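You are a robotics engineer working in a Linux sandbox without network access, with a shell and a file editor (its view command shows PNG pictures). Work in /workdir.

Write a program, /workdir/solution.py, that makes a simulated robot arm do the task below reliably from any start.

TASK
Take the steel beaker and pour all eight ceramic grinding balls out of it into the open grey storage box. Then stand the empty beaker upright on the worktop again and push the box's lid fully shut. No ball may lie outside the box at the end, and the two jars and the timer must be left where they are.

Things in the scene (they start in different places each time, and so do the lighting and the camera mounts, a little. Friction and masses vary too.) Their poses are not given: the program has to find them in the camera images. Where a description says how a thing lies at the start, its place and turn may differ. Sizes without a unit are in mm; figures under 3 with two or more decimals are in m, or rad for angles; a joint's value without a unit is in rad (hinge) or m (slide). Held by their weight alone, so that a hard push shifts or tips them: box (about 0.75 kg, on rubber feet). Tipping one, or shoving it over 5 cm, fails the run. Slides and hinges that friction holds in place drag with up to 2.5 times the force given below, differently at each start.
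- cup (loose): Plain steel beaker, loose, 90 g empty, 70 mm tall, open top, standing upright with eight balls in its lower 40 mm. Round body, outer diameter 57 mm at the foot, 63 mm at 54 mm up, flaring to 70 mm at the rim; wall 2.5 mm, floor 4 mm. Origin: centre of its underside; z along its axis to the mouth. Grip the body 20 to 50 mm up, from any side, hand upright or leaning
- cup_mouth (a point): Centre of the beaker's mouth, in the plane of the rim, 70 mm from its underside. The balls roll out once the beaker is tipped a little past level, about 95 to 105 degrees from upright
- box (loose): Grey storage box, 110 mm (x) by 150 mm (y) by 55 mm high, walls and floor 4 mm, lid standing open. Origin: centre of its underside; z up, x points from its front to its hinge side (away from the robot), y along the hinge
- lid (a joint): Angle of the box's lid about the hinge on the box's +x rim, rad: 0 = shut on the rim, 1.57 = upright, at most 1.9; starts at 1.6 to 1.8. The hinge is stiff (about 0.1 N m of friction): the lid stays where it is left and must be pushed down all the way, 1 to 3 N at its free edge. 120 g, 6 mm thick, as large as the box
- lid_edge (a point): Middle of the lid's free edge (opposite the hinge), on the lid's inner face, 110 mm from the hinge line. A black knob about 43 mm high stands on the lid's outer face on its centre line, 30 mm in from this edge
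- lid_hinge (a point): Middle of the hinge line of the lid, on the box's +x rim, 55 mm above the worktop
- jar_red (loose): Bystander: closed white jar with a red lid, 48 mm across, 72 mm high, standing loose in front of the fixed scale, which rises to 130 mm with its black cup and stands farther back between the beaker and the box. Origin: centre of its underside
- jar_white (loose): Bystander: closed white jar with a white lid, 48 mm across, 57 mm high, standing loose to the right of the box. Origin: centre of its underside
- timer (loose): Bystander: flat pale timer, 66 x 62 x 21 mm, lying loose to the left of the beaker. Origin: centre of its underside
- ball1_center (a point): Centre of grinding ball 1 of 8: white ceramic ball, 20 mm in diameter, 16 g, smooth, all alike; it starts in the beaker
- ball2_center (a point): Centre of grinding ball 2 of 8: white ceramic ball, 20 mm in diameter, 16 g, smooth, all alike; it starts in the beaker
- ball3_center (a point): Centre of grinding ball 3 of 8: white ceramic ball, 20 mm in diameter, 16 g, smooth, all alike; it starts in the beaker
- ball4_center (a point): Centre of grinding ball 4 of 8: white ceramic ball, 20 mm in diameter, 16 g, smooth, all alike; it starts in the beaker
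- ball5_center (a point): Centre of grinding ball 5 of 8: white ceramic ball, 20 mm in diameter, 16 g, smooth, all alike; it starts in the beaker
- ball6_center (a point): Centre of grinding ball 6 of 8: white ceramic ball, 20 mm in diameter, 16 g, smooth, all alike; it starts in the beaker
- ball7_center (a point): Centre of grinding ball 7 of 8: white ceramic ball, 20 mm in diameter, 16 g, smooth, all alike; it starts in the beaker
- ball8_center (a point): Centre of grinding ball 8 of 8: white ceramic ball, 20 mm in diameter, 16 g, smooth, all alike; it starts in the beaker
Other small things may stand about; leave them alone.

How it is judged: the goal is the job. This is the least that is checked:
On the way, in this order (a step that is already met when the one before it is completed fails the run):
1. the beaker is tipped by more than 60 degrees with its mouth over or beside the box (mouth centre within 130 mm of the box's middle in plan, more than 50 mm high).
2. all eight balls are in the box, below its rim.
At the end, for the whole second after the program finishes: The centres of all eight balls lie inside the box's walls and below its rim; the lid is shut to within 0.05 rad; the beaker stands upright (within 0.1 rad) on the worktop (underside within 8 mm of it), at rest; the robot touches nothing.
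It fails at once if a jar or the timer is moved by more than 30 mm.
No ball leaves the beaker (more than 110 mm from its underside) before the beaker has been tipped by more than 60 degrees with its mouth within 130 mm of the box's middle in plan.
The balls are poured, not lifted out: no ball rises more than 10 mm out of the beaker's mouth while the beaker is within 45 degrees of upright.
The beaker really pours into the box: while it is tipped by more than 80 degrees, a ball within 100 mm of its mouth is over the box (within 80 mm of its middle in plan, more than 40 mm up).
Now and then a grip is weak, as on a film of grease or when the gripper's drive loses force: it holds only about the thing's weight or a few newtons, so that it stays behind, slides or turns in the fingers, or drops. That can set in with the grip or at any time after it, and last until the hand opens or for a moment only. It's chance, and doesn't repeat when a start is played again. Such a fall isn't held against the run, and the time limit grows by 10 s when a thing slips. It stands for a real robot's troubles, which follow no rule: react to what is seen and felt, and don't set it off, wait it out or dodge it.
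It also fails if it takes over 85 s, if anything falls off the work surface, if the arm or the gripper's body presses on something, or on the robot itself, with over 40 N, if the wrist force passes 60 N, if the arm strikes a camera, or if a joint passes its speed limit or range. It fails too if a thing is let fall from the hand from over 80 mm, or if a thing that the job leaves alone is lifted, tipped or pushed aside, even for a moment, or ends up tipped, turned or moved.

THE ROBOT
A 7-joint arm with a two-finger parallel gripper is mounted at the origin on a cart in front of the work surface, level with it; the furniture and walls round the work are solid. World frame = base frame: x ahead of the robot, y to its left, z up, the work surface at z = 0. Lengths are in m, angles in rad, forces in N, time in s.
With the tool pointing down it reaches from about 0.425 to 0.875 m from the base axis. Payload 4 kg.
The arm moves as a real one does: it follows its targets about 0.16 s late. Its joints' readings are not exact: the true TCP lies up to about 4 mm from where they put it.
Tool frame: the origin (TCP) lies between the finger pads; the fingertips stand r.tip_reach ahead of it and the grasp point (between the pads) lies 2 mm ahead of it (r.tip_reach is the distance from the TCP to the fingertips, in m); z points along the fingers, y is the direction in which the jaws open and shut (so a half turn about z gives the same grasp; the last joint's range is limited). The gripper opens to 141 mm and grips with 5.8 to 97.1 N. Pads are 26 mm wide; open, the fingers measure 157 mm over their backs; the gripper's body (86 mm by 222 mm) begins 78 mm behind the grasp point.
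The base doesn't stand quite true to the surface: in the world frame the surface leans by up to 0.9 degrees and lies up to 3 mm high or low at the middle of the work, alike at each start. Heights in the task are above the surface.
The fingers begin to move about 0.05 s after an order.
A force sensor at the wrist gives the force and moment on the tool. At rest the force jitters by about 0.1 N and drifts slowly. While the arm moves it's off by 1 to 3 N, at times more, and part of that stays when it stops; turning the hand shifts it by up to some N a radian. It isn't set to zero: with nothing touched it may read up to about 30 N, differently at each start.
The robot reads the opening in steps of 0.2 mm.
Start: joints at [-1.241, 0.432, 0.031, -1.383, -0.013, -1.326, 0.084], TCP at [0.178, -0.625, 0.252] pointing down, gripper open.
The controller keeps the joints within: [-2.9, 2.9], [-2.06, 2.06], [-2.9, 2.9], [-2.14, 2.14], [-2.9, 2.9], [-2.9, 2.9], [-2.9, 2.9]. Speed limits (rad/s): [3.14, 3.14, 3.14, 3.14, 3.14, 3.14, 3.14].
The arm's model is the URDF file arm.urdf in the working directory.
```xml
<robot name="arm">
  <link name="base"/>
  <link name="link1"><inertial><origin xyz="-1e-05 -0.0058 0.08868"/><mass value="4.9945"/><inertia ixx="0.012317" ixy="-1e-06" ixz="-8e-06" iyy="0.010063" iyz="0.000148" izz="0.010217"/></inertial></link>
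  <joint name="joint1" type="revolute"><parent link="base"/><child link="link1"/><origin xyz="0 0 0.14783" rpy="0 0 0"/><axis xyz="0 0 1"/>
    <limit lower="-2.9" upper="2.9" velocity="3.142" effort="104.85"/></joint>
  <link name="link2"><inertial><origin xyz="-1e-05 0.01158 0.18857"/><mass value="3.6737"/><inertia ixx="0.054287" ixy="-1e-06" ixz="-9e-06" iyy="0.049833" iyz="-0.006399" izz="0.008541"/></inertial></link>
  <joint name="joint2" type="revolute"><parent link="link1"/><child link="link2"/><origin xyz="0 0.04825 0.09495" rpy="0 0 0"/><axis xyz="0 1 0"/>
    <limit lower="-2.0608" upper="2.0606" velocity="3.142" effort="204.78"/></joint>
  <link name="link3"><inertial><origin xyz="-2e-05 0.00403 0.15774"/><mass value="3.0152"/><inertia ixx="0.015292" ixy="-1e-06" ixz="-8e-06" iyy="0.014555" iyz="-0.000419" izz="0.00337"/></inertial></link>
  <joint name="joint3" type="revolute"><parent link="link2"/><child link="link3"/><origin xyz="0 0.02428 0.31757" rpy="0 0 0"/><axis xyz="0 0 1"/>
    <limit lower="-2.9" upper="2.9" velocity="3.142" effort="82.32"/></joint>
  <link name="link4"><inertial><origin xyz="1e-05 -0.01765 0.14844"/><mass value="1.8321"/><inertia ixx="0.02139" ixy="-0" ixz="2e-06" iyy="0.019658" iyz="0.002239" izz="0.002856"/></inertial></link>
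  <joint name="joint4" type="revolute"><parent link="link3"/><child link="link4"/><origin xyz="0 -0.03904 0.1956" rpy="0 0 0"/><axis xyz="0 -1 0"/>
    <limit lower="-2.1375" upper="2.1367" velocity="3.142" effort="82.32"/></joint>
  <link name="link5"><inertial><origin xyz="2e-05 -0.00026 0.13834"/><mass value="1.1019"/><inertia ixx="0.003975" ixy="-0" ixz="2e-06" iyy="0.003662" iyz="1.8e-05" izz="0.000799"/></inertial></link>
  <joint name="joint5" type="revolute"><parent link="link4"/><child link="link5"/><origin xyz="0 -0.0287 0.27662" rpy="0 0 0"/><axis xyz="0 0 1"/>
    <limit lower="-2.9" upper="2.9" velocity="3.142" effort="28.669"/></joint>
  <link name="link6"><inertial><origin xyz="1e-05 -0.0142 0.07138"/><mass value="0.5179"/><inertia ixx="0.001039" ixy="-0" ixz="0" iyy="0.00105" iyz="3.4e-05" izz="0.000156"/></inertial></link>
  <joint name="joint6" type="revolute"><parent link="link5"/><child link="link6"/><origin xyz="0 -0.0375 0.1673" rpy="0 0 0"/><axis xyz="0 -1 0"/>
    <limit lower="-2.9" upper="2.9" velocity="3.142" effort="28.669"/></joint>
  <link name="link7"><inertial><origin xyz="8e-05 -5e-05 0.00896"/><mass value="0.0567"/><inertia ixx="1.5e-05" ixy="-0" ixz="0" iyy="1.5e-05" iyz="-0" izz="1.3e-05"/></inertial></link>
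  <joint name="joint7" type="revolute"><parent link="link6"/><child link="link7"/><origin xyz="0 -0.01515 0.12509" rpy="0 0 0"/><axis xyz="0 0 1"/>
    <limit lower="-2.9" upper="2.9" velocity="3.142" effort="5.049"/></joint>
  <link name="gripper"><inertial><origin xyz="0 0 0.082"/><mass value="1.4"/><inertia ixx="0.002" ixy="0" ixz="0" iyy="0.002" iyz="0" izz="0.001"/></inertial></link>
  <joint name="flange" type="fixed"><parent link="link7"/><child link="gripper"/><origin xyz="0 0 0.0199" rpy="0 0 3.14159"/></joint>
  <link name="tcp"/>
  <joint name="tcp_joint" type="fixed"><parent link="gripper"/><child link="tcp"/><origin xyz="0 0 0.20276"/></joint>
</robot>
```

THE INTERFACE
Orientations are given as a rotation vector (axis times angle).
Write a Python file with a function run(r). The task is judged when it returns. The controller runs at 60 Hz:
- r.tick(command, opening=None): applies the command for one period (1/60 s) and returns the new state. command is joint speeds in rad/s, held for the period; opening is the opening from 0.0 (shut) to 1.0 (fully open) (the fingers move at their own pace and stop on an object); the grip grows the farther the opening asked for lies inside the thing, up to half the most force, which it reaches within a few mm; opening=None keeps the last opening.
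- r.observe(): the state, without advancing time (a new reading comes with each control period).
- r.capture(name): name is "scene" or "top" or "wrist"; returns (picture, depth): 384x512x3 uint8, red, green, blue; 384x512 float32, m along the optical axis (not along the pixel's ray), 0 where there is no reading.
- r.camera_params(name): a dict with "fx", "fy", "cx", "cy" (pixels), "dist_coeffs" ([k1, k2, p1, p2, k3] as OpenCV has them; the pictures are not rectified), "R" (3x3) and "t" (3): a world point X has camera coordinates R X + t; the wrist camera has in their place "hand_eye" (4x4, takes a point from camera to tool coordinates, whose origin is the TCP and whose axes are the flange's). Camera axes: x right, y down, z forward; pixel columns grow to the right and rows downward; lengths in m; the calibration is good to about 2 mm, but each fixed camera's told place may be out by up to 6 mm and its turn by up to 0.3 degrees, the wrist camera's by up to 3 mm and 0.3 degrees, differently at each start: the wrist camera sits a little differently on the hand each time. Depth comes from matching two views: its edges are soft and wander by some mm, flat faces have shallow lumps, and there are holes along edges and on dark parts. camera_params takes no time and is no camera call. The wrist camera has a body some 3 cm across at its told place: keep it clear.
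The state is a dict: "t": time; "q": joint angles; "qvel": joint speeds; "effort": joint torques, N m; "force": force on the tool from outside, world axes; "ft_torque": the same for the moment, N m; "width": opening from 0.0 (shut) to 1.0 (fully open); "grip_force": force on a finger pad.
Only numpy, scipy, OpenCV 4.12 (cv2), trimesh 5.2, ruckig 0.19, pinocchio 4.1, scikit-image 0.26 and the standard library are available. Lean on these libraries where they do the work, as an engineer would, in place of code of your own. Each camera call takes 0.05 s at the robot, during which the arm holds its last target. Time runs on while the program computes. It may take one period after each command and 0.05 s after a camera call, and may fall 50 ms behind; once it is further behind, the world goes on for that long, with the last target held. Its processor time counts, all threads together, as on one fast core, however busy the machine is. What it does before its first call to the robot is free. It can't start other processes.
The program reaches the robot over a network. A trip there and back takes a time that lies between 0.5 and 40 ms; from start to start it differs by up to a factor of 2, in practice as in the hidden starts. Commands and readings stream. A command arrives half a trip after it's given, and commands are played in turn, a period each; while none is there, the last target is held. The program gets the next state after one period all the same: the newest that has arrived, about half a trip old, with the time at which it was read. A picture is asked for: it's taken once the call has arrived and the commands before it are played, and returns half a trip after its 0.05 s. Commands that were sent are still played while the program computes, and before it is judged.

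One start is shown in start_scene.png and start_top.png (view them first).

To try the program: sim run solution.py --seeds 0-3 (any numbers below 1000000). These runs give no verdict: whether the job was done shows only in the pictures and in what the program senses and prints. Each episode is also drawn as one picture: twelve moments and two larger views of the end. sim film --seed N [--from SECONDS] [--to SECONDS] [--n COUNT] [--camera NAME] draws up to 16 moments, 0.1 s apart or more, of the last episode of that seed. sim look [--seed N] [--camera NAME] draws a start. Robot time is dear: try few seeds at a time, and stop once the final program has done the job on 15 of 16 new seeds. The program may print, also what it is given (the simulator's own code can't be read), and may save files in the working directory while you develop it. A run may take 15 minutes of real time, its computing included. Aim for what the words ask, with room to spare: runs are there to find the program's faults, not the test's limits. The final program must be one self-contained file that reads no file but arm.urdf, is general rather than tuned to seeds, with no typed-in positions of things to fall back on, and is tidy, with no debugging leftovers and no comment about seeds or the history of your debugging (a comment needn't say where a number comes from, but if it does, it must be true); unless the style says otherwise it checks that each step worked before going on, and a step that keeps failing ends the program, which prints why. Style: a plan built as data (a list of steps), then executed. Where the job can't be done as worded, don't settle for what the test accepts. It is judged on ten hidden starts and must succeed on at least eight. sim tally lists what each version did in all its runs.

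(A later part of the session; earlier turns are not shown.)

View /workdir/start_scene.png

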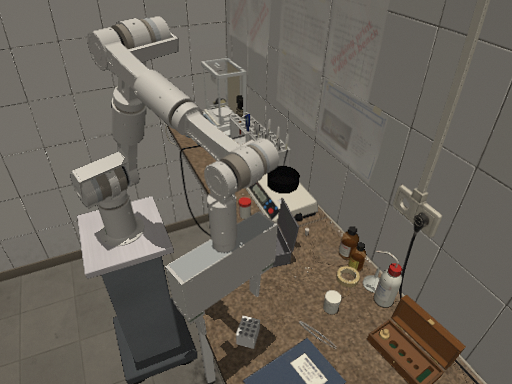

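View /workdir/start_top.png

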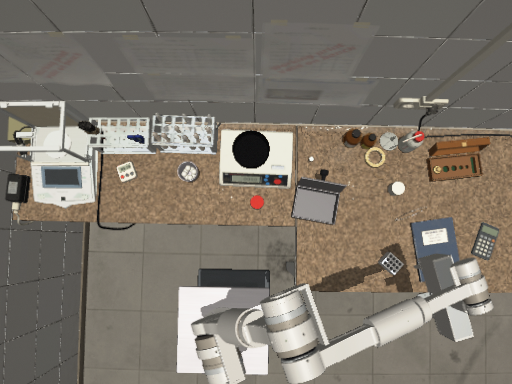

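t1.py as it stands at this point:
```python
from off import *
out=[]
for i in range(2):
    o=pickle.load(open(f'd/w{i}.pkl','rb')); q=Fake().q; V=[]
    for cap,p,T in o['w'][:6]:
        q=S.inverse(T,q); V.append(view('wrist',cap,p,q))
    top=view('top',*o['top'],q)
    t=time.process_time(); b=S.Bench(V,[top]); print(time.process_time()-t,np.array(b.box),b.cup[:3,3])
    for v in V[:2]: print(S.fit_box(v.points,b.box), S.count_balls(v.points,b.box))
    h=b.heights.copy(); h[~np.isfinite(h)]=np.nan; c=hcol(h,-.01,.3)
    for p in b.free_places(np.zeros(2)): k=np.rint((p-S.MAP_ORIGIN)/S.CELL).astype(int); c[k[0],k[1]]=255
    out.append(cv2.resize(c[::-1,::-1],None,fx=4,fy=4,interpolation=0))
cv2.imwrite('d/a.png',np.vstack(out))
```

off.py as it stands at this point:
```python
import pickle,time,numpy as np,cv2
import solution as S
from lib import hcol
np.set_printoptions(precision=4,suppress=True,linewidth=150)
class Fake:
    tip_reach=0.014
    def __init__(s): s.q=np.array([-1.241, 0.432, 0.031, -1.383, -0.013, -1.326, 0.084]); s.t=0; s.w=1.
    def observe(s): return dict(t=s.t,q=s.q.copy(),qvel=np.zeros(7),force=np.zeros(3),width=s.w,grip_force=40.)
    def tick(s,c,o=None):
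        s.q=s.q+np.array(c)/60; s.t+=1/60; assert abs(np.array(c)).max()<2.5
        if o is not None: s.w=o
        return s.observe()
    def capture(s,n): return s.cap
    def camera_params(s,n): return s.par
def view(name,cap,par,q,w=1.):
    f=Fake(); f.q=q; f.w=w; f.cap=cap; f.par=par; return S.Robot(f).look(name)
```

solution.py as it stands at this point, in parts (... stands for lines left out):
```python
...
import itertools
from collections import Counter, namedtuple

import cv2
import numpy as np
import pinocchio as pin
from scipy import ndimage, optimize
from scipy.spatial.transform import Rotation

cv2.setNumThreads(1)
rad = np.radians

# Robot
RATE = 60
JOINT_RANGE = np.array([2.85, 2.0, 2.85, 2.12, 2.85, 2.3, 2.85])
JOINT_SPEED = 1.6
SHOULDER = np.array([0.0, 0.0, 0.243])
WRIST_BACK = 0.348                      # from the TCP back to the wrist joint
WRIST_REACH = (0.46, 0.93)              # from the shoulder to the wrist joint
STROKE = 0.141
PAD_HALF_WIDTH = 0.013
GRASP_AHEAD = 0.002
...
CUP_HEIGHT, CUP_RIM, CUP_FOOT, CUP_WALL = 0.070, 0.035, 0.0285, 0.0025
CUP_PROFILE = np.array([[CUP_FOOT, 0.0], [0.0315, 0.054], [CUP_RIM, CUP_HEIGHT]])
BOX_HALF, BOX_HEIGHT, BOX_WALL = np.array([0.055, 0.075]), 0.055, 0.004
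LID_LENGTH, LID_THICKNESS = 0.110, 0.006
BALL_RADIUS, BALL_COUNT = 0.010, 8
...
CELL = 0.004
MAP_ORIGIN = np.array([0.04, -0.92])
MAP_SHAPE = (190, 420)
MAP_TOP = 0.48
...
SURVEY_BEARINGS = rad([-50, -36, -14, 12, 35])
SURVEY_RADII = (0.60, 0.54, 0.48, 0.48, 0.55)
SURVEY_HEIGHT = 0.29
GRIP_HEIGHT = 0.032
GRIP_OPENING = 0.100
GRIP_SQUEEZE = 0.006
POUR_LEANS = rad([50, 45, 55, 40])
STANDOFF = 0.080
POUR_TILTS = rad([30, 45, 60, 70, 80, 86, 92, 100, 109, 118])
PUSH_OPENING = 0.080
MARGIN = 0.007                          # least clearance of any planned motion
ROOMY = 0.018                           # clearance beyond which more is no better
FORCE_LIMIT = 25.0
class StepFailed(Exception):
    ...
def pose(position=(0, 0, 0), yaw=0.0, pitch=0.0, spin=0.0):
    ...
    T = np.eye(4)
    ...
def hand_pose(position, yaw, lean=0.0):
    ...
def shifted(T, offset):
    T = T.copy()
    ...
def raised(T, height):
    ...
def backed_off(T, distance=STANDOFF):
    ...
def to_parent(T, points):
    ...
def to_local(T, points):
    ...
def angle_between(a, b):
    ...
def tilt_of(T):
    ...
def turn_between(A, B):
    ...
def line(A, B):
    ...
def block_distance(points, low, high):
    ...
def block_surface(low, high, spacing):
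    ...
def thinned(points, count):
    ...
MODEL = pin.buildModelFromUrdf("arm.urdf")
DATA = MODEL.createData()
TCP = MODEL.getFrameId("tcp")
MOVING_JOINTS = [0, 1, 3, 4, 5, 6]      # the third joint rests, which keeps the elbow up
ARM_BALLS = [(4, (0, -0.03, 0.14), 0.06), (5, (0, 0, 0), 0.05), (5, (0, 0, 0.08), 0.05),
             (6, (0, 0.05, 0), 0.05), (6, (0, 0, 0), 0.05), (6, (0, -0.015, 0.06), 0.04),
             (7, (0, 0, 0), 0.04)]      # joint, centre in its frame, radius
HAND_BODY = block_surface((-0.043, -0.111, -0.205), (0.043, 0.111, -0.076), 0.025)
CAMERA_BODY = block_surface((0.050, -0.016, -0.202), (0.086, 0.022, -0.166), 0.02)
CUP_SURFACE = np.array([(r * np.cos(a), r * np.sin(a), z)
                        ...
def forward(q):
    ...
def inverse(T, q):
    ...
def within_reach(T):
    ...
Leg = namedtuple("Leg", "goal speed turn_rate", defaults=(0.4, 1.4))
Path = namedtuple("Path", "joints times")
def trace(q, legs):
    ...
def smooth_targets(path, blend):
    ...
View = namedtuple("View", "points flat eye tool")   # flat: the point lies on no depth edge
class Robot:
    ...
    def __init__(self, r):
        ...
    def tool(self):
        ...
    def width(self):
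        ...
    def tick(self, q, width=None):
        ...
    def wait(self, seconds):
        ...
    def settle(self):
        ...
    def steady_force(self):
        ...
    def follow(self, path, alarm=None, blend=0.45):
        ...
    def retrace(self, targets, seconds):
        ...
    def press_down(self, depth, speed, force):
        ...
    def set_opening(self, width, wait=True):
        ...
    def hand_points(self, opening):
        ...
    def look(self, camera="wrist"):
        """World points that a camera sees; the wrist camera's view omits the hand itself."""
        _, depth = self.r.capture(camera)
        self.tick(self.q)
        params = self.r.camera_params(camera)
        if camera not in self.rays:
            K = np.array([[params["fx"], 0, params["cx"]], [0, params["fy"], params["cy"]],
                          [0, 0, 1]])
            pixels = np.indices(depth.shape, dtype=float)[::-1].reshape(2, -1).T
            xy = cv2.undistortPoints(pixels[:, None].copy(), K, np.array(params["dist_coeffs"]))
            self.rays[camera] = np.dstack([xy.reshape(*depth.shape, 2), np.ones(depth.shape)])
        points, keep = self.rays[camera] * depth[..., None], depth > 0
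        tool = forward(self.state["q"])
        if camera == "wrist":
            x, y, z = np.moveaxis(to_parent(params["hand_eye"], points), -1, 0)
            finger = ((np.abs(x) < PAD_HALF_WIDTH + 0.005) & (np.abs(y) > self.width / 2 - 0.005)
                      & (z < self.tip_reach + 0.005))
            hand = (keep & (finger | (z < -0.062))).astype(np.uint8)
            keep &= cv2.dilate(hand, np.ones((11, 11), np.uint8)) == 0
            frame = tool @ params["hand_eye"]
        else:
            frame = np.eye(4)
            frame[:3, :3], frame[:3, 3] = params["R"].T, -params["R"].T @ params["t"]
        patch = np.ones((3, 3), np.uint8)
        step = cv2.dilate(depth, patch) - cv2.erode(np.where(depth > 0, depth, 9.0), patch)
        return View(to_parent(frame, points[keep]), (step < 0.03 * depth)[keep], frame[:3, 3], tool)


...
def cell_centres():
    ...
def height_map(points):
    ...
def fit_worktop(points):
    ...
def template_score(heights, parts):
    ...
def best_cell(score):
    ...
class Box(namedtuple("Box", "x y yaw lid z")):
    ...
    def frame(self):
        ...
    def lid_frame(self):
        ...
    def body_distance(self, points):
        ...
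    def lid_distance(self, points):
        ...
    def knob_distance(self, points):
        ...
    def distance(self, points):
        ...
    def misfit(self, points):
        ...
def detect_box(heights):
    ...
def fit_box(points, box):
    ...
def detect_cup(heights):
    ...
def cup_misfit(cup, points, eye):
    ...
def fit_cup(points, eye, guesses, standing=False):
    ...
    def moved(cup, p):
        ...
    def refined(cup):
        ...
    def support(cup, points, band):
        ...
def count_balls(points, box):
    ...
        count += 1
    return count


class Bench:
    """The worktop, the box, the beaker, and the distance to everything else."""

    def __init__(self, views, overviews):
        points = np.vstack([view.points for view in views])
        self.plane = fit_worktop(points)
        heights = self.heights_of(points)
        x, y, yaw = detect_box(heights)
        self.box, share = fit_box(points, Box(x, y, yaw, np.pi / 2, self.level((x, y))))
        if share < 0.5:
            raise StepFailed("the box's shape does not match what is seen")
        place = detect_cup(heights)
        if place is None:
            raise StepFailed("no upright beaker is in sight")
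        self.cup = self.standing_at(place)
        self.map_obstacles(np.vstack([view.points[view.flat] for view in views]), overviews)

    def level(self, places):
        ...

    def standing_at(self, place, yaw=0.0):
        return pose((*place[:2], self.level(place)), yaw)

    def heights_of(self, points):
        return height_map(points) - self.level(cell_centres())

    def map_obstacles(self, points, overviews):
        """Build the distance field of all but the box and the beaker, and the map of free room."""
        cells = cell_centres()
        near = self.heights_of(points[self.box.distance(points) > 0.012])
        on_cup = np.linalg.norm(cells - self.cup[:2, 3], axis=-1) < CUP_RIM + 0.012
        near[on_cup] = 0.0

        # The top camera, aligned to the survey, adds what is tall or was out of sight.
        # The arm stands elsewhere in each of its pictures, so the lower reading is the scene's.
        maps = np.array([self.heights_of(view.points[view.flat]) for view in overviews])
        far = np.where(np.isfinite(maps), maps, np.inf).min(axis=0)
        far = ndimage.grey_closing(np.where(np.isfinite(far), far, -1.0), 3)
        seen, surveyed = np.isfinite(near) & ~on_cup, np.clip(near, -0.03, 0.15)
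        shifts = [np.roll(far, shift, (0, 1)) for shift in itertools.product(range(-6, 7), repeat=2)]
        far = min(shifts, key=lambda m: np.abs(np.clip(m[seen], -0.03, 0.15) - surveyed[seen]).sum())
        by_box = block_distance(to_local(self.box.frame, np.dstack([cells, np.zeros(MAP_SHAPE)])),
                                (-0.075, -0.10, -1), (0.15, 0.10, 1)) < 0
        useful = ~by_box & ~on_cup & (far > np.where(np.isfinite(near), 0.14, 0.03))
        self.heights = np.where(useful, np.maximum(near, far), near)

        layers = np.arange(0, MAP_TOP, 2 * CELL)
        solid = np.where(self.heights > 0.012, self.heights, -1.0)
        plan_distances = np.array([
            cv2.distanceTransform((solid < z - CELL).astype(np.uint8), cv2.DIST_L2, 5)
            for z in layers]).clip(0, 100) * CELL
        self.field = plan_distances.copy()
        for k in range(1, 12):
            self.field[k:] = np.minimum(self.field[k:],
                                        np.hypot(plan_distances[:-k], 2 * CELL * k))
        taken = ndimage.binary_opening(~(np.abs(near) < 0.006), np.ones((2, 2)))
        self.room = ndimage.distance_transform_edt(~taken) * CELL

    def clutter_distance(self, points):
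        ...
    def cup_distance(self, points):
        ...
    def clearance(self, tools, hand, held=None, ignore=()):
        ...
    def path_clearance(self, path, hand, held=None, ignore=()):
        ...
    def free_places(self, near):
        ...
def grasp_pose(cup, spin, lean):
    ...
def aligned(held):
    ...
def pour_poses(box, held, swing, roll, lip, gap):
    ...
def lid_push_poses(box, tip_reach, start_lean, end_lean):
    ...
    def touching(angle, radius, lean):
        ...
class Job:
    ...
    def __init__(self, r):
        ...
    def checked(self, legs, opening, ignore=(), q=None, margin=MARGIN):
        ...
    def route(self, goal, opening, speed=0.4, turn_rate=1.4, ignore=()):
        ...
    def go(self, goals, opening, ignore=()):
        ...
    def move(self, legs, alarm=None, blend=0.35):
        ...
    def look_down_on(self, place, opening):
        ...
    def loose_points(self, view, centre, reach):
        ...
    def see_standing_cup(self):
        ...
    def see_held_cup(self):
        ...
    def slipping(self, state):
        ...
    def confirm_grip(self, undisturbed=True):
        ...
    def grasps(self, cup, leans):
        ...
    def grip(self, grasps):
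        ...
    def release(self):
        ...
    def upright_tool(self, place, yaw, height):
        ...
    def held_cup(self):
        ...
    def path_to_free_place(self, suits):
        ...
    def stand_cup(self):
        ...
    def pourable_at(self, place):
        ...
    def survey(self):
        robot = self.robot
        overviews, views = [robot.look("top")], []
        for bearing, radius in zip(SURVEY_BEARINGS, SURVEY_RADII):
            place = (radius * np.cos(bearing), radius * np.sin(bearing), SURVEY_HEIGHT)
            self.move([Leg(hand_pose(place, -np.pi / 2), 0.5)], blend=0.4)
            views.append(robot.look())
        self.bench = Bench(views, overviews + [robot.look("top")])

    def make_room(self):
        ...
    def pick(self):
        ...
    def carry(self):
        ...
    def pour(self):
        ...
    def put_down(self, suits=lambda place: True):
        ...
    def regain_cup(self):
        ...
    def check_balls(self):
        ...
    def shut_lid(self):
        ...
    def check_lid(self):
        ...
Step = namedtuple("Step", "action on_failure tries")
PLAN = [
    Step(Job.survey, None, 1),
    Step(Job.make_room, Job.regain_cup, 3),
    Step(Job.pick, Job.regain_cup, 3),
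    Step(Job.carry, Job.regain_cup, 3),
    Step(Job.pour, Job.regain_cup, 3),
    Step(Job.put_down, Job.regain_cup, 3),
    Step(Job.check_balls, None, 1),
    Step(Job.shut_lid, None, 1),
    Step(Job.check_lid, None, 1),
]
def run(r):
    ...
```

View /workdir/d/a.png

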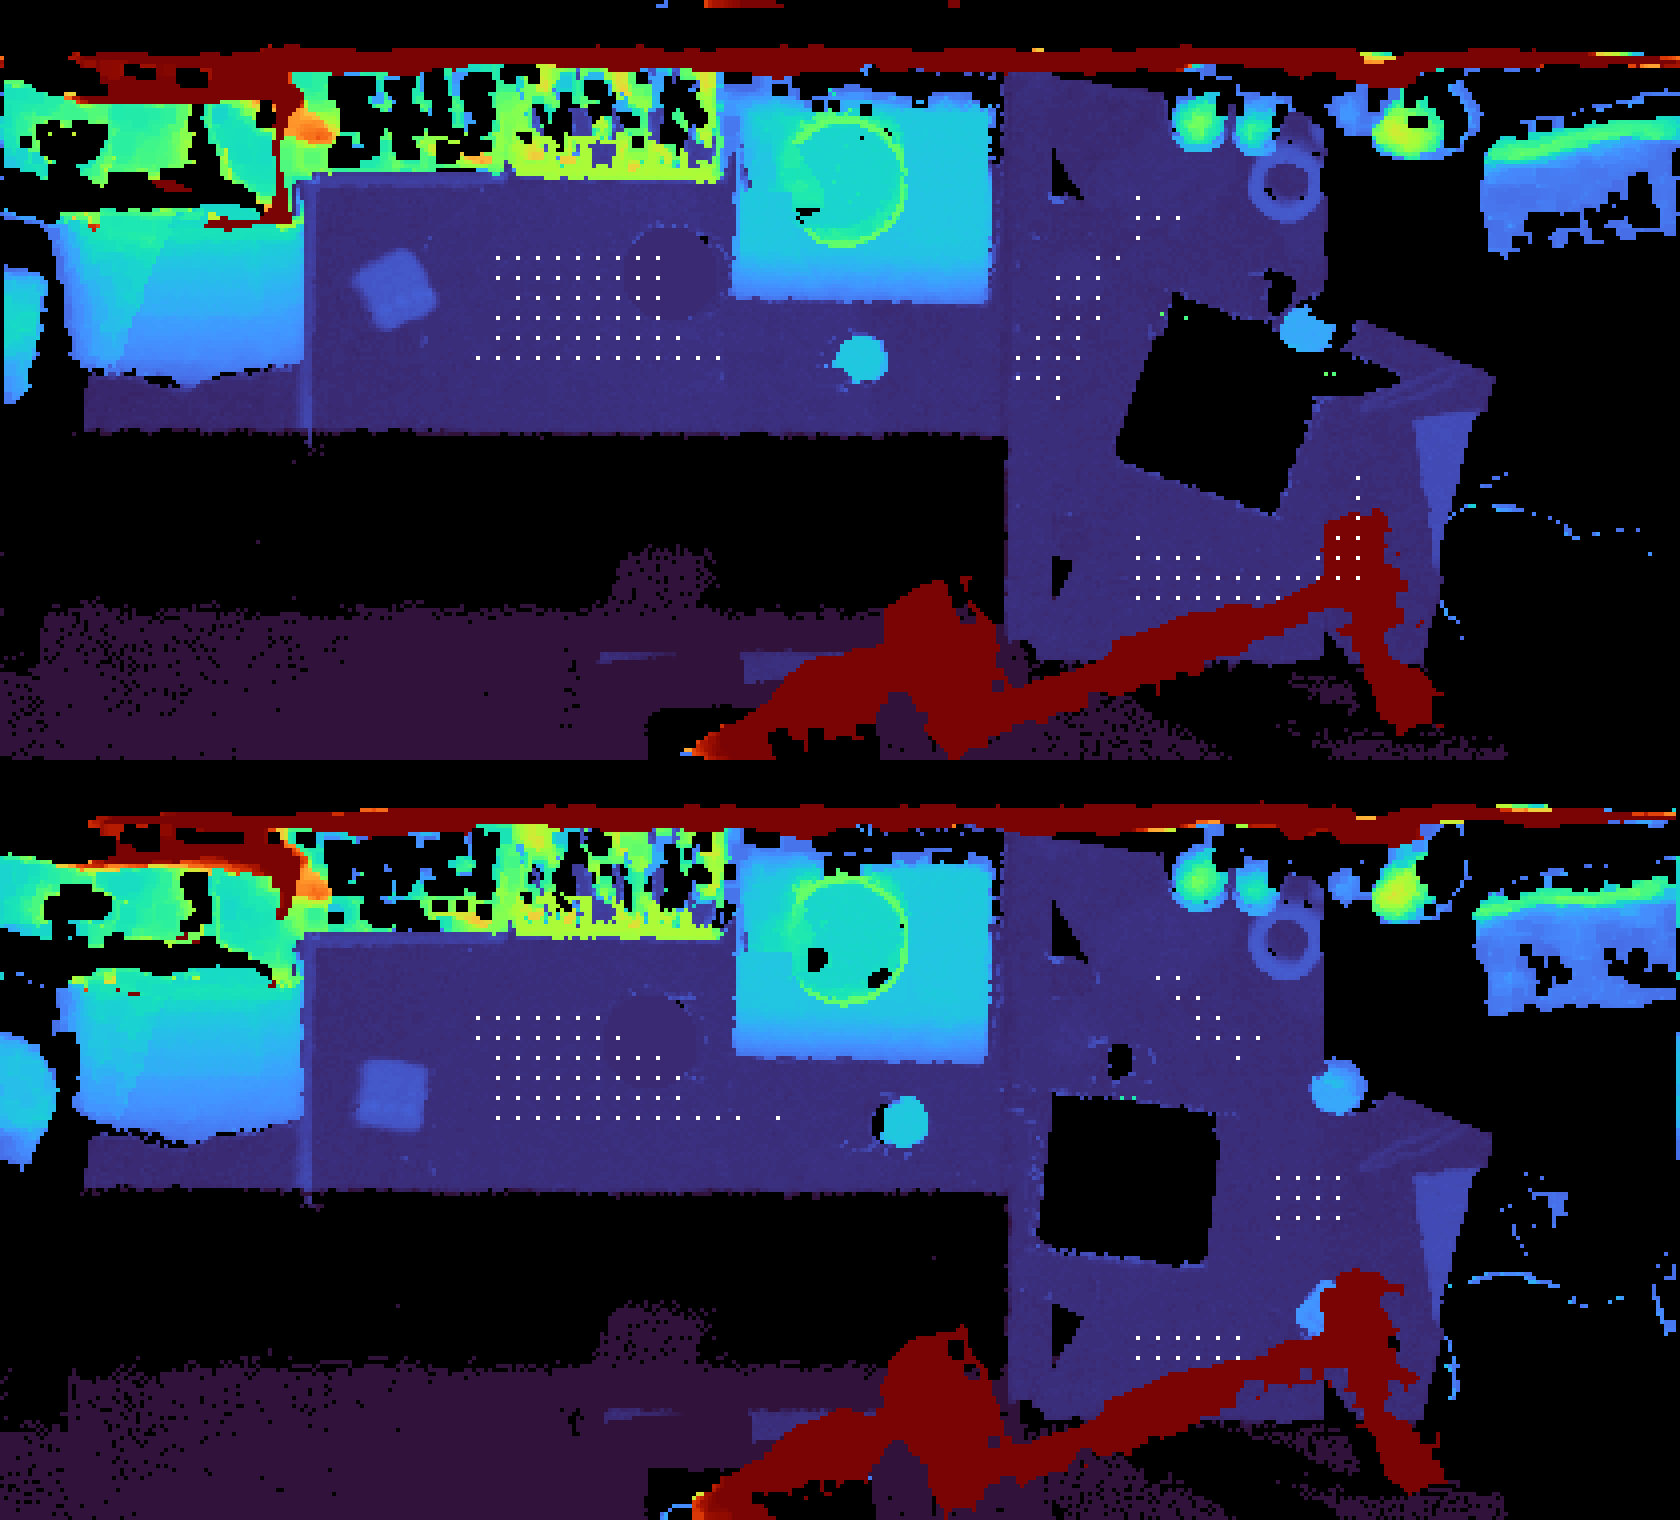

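```bash
cd /workdir; python - <<'E'
s=open('solution.py').read()
s=s.replace('''        patch = np.ones((3, 3), np.uint8)
        step = cv2.dilate(depth, patch) - cv2.erode(np.where(depth > 0, depth, 9.0), patch)
        return View(to_parent(frame, points[keep]), (step < 0.03 * depth)[keep], frame[:3, 3], tool)
''','''        step = cv2.morphologyEx(depth, cv2.MORPH_GRADIENT, np.ones((3, 3), np.uint8))
        return View(to_parent(frame, points[keep]), (step < 0.03 * depth)[keep], frame[:3, 3], tool)
''')
s=s.replace('''        points = np.vstack([view.points for view in views])
''','''        points = np.vstack([view.points[::3] for view in views])
''')
s=s.replace("np.vstack([view.points[view.flat] for view in views]), overviews)","np.vstack([view.points[view.flat][::3] for view in views]), overview)")
s=s.replace("overviews):","overview):")
s=s.replace('''        near = self.heights_of(points[self.box.distance(points) > 0.012])
''','''        on_box = np.abs(points[:, :2] - self.box[:2]).max(axis=1) < 0.18
        on_box[on_box] = self.box.distance(points[on_box]) < 0.010 + 0.1 * points[on_box, 2]
        near = self.heights_of(points[~on_box])
''')
s=s.replace('''        # The arm stands elsewhere in each of its pictures, so the lower reading is the scene's.
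        maps = np.array([self.heights_of(view.points[view.flat]) for view in overviews])
        far = np.where(np.isfinite(maps), maps, np.inf).min(axis=0)
        far = ndimage.grey_closing(np.where(np.isfinite(far), far, -1.0), 3)
        seen, surveyed = np.isfinite(near) & ~on_cup, np.clip(near, -0.03, 0.15)
        shifts = [np.roll(far, shift, (0, 1)) for shift in itertools.product(range(-6, 7), repeat=2)]
        far = min(shifts, key=lambda m: np.abs(np.clip(m[seen], -0.03, 0.15) - surveyed[seen]).sum())
''','''        points = overview.points[overview.flat]
        on_arm = ((points[:, 2] > MAP_TOP) | (np.hypot(points[:, 0], points[:, 1]) < 0.25)
                  | (np.linalg.norm(points - backed_off(overview.tool, 0.14)[:3, 3], axis=1) < 0.2))
        far = ndimage.grey_closing(np.maximum(self.heights_of(points[~on_arm]), -1.0), 3)
        inner = (slice(6, -6), slice(6, -6))
        mismatch = cv2.matchTemplate(far.clip(-0.03, 0.15).astype(np.float32),
                                     near[inner].clip(-0.03, 0.15).astype(np.float32),
                                     cv2.TM_SQDIFF, mask=np.isfinite(near[inner]).astype(np.uint8))
        far = np.roll(far, 6 - np.array(np.unravel_index(mismatch.argmin(), (13, 13))), (0, 1))
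''')
s=s.replace('overviews, views = [robot.look("top")], []','overview, views = robot.look("top"), []').replace('overviews + [robot.look("top")])','overview)')
s=s.replace("from scipy.spatial.transform import Rotation\n","")
open('solution.py','w').write(s)
E
sed -i 's/top=view(.top.,\*o\[.top.\],q)/top=view("top",*o["top"],Fake().q)/; s/\[top\])/top)/' t1.py
export OPENBLAS_NUM_THREADS=1; python t1.py | cut -c1-100
cat > t2.py <<'E'
from off import *
import sys,copy,io,contextlib
o=pickle.load(open('d/w1.pkl','rb')); q=Fake().q; V=[]
for cap,p,T in o['w'][:6]:
    q=S.inverse(T,q); V.append(view('wrist',cap,p,q))
top=view('top',*o['top'],Fake().q); B=S.Bench(V,top)
# blank the old box hole so that other box places can be tried
cells=S.cell_centres(); near_ok=(cells[...,0]>.17)&(cells[...,0]<.58)&(cells[...,1]<-.255)&(cells[...,1]>-.56)
pts=np.vstack([v.points[v.flat][::3] for v in V]); k=(pts[:,0]>.17)&(pts[:,0]<.58)&(pts[:,1]<-.255)&(pts[:,1]>-.57)|(np.hypot(*(pts[:,:2]-B.cup[:2,3]).T)<.06)|(np.hypot(*(pts[:,:2]-[.44,.36]).T)<.06)
g=np.mgrid[.17:.58:.002,-.57:-.255:.002].reshape(2,-1).T; g=np.vstack([g,np.mgrid[.38:.6:.002,.04:.42:.002].reshape(2,-1).T])
pts=np.vstack([pts[~k],np.c_[g,B.level(g)]])
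kk=(top.points[:,0]<.58)&(top.points[:,1]<-.25); top=top._replace(points=top.points[~kk],flat=top.flat[~kk])
J=S.Job
def survey(self):
    for b,r in zip(S.SURVEY_BEARINGS,S.SURVEY_RADII): self.move([S.Leg(S.hand_pose((r*np.cos(b),r*np.sin(b),S.SURVEY_HEIGHT),-np.pi/2),.5)],blend=.4)
    self.bench=BB
def held(self): self.grip_state=self.robot.state; return (0,0)
J.see_held_cup=held; J.see_standing_cup=lambda s:True; S.Robot.look=lambda s,c=0:V[0]
S.count_balls=lambda *a:8; J.slipping=lambda s,x:False
def fb(p,b):
    fb.n+=1; return (b if fb.n==1 else b._replace(lid=0.)),1
S.fit_box=fb
S.PLAN[0]=S.PLAN[0]._replace(action=survey)
pp=S.pour_poses
rng=np.random.default_rng(int(sys.argv[1]))
for n in range(int(sys.argv[2])):
    while 1:
        bx=rng.uniform(.28,.52); by=rng.uniform(-.49,-.3)
        if np.hypot(bx,by)>.48 and not(bx>.42 and by>-.34): break
    cup=rng.uniform([.41,.07],[.545,.35]); BB=copy.copy(B); BB.box=S.Box(bx,by,np.radians(rng.uniform(-30,12)),rng.uniform(1.6,1.8),0.); BB.cup=B.standing_at(cup); BB.map_obstacles(pts,top); fb.n=0
    b0=np.array(BB.box); f=Fake(); buf=io.StringIO(); t=time.process_time()
    with contextlib.redirect_stdout(buf):
        try: S.run(f)
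        except S.StepFailed as e: print('EXC',e)
    L=buf.getvalue().splitlines(); bad=[l for l in L if 'done' not in l]
    print(cup.round(2),b0[:4].round(2),'->',BB.cup[:2,3].round(2),'cpu %.1f'%(time.process_time()-t),[l.split()[0] for l in L],bad)
E
python t2.py 0 30
```

```text
1.092186254 [ 0.3753 -0.4561 -0.3537  1.7286 -0.0008] [ 0.524   0.088  -0.0027]
(Box(x=np.float64(0.37473849202338155), y=np.float64(-0.4578520660748249), yaw=np.float64(-0.3554938
(Box(x=np.float64(0.37608744939444627), y=np.float64(-0.45411635861468286), yaw=np.float64(-0.354666
1.0863836519999999 [ 0.3691 -0.371  -0.1218  1.6871  0.0006] [ 0.516   0.108  -0.0008]
(Box(x=np.float64(0.3684424309869976), y=np.float64(-0.3720539897009201), yaw=np.float64(-0.12129011
(Box(x=np.float64(0.3696079596878711), y=np.float64(-0.3705471303811816), yaw=np.float64(-0.12114697
[0.42 0.07] [ 0.43 -0.44  0.07  1.78] -> [ 0.22 -0.34] cpu 0.4 ['5.2', '5.2', '9.0', '12.1', '17.2', '23.3', '25.8', '34.3', '35.6'] []
[0.48 0.33] [ 0.43 -0.35  0.07  1.6 ] -> [0.5  0.32] cpu 0.5 ['5.2', '5.2', '11.4', '11.4', '16.2', '19.4', '19.4', '24.2', '27.3', '27.3'] [' 11.4 s  carry: no clear way of pouring was found', ' 19.4 s  carry: no clear way of pouring was found', ' 27.3 s  carry: no clear way of pouring was found']
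[0.51 0.12] [ 0.49 -0.48  0.11  1.71] -> [ 0.44 -0.34] cpu 0.3 ['5.2', '5.2', '9.0', '12.9', '18.1', '25.9', '28.2', '36.6', '38.0'] []
[0.41 0.1 ] [ 0.35 -0.41 -0.03  1.73] -> [ 0.5  -0.36] cpu 0.3 ['5.2', '5.2', '9.0', '12.4', '17.4', '25.8', '28.2', '36.5', '37.8'] []
[0.54 0.34] [ 0.43 -0.42 -0.02  1.73] -> [ 0.22 -0.38] cpu 0.6 ['5.2', '14.6', '19.8', '26.0', '31.1', '39.4', '41.7', '50.1', '51.4'] []
[0.43 0.27] [ 0.45 -0.42 -0.14  1.66] -> [ 0.24 -0.32] cpu 0.3 ['5.2', '5.2', '9.0', '12.8', '18.0', '24.1', '26.6', '34.7', '35.9'] []
[0.54 0.17] [ 0.4  -0.32 -0.1   1.66] -> [ 0.2  -0.38] cpu 0.8 ['5.2', '5.2', '9.1', '12.2', '17.2', '23.6', '26.3', '34.5', '35.7'] []
[0.46 0.32] [ 0.42 -0.43 -0.36  1.72] -> [ 0.24 -0.36] cpu 0.4 ['5.2', '5.2', '8.9', '12.8', '18.0', '26.4', '29.0', '37.2', '38.3'] []
[0.53 0.09] [ 0.47 -0.44 -0.28  1.63] -> [ 0.36 -0.32] cpu 0.4 ['5.2', '15.8', '22.4', '25.4', '30.5', '38.4', '40.7', '48.7', '49.8'] []
[0.44 0.08] [ 0.39 -0.34 -0.23  1.64] -> [0.44 0.08] cpu 0.5 ['5.2', '5.2', '9.0', '9.0', '13.7', '16.8', '16.8', '21.6', '24.7', '24.7'] ['  9.0 s  carry: no clear way of pouring was found', ' 16.8 s  carry: no clear way of pouring was found', ' 24.7 s  carry: no clear way of pouring was found']
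[0.45 0.26] [ 0.3  -0.38 -0.38  1.79] -> [ 0.46 -0.34] cpu 0.5 ['5.2', '5.2', '9.0', '12.3', '17.4', '25.7', '28.2', '36.5', '37.5'] []
[0.49 0.33] [ 0.37 -0.47 -0.2   1.79] -> [0.5  0.32] cpu 0.5 ['5.2', '5.2', '11.6', '11.6', '16.3', '19.5', '19.5', '24.2', '27.3', '27.3'] [' 11.6 s  carry: no clear way of pouring was found', ' 19.5 s  carry: no clear way of pouring was found', ' 27.3 s  carry: no clear way of pouring was found']
[0.49 0.35] [ 0.4  -0.41  0.17  1.69] -> [0.5  0.34] cpu 0.4 ['5.2', '5.2', '11.6', '11.6', '16.3', '19.5', '19.5', '24.2', '27.3', '27.3'] [' 11.6 s  carry: no clear way of pouring was found', ' 19.5 s  carry: no clear way of pouring was found', ' 27.3 s  carry: no clear way of pouring was found']
[0.48 0.29] [ 0.46 -0.4  -0.22  1.75] -> [ 0.24 -0.34] cpu 0.3 ['5.2', '5.2', '9.0', '12.8', '18.0', '26.1', '28.6', '36.8', '38.0'] []
[0.52 0.33] [ 0.4  -0.45 -0.33  1.71] -> [0.48 0.32] cpu 0.5 ['5.2', '5.2', '11.3', '11.3', '16.4', '19.6', '19.6', '24.3', '27.4', '27.4'] [' 11.3 s  carry: no clear way of pouring was found', ' 19.6 s  carry: no clear way of pouring was found', ' 27.4 s  carry: no clear way of pouring was found']
[0.42 0.27] [ 0.39 -0.31 -0.07  1.61] -> [0.44 0.28] cpu 4.9 ['5.2', '5.2', '9.0', '9.0', '13.8', '16.9', '16.9', '21.7', '24.8', '24.8'] ['  9.0 s  carry: no clear way of pouring was found', ' 16.9 s  carry: no clear way of pouring was found', ' 24.8 s  carry: no clear way of pouring was found']
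[0.51 0.21] [ 0.45 -0.49  0.16  1.61] -> [ 0.44 -0.34] cpu 0.3 ['5.2', '5.2', '9.0', '13.3', '18.5', '26.6', '28.9', '37.3', '38.7'] []
[0.46 0.19] [ 0.48 -0.48  0.18  1.71] -> [ 0.4  -0.34] cpu 0.4 ['5.2', '5.2', '9.0', '12.9', '18.1', '26.1', '28.4', '36.9', '38.3'] []
[0.53 0.13] [ 0.34 -0.44 -0.43  1.66] -> [ 0.5  -0.36] cpu 0.3 ['5.2', '5.2', '9.1', '12.8', '18.0', '26.4', '28.7', '36.8', '37.8'] []
[0.52 0.23] [ 0.42 -0.38 -0.31  1.68] -> [ 0.2  -0.36] cpu 0.4 ['5.2', '5.2', '9.0', '12.5', '17.7', '26.3', '28.8', '36.9', '38.0'] []
[0.54 0.17] [ 0.48 -0.37 -0.12  1.72] -> [ 0.26 -0.32] cpu 0.5 ['5.2', '5.2', '9.1', '12.5', '17.7', '25.8', '28.2', '36.5', '37.7'] []
[0.46 0.32] [ 0.48 -0.46 -0.49  1.76] -> [ 0.42 -0.3 ] cpu 0.4 ['5.2', '5.2', '8.9', '12.9', '18.0', '25.7', '27.9', '36.1', '37.1'] []
[0.41 0.17] [ 0.38 -0.33 -0.47  1.73] -> [0.44 0.18] cpu 0.9 ['5.2', '5.2', '9.0', '9.0', '13.8', '16.9', '16.9', '21.7', '24.8', '24.8'] ['  9.0 s  carry: no clear way of pouring was found', ' 16.9 s  carry: no clear way of pouring was found', ' 24.8 s  carry: no clear way of pouring was found']
[0.54 0.11] [ 0.35 -0.36  0.11  1.61] -> [0.5 0.1] cpu 7.9 ['5.2', '14.9', '20.6', '20.6', '25.4', '28.7', '28.7', '33.4', '36.5', '36.5'] [' 20.6 s  carry: no clear way of pouring was found', ' 28.7 s  carry: no clear way of pouring was found', ' 36.5 s  carry: no clear way of pouring was found']
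[0.48 0.34] [ 0.37 -0.41  0.05  1.66] -> [0.48 0.34] cpu 0.7 ['5.2', '5.2', '11.8', '11.8', '16.5', '19.7', '19.7', '24.4', '27.5', '27.5'] [' 11.8 s  carry: no clear way of pouring was found', ' 19.7 s  carry: no clear way of pouring was found', ' 27.5 s  carry: no clear way of pouring was found']
[0.46 0.35] [ 0.49 -0.39 -0.29  1.64] -> [ 0.3  -0.32] cpu 0.5 ['5.2', '13.5', '17.0', '20.8', '26.0', '34.0', '36.4', '44.4', '45.5'] []
[0.53 0.14] [ 0.5  -0.35 -0.42  1.73] -> [ 0.28 -0.36] cpu 0.5 ['5.2', '5.2', '9.1', '12.3', '17.5', '25.9', '28.3', '36.5', '37.5'] []
[0.46 0.32] [ 0.45 -0.46 -0.11  1.72] -> [ 0.42 -0.3 ] cpu 0.3 ['5.2', '5.2', '8.9', '12.9', '18.0', '25.5', '27.8', '36.0', '37.2'] []
[0.48 0.09] [ 0.33 -0.39  0.2   1.71] -> [0.48 0.1 ] cpu 0.3 ['5.2', '5.2', '9.0', '9.0', '13.7', '16.8', '16.8', '21.6', '24.7', '24.7'] ['  9.0 s  carry: no clear way of pouring was found', ' 16.8 s  carry: no clear way of pouring was found', ' 24.7 s  carry: no clear way of pouring was found']
[0.45 0.12] [ 0.51 -0.38 -0.03  1.64] -> [ 0.3  -0.32] cpu 0.4 ['5.2', '5.2', '9.0', '12.0', '17.2', '25.3', '27.7', '35.9', '37.2'] []
```

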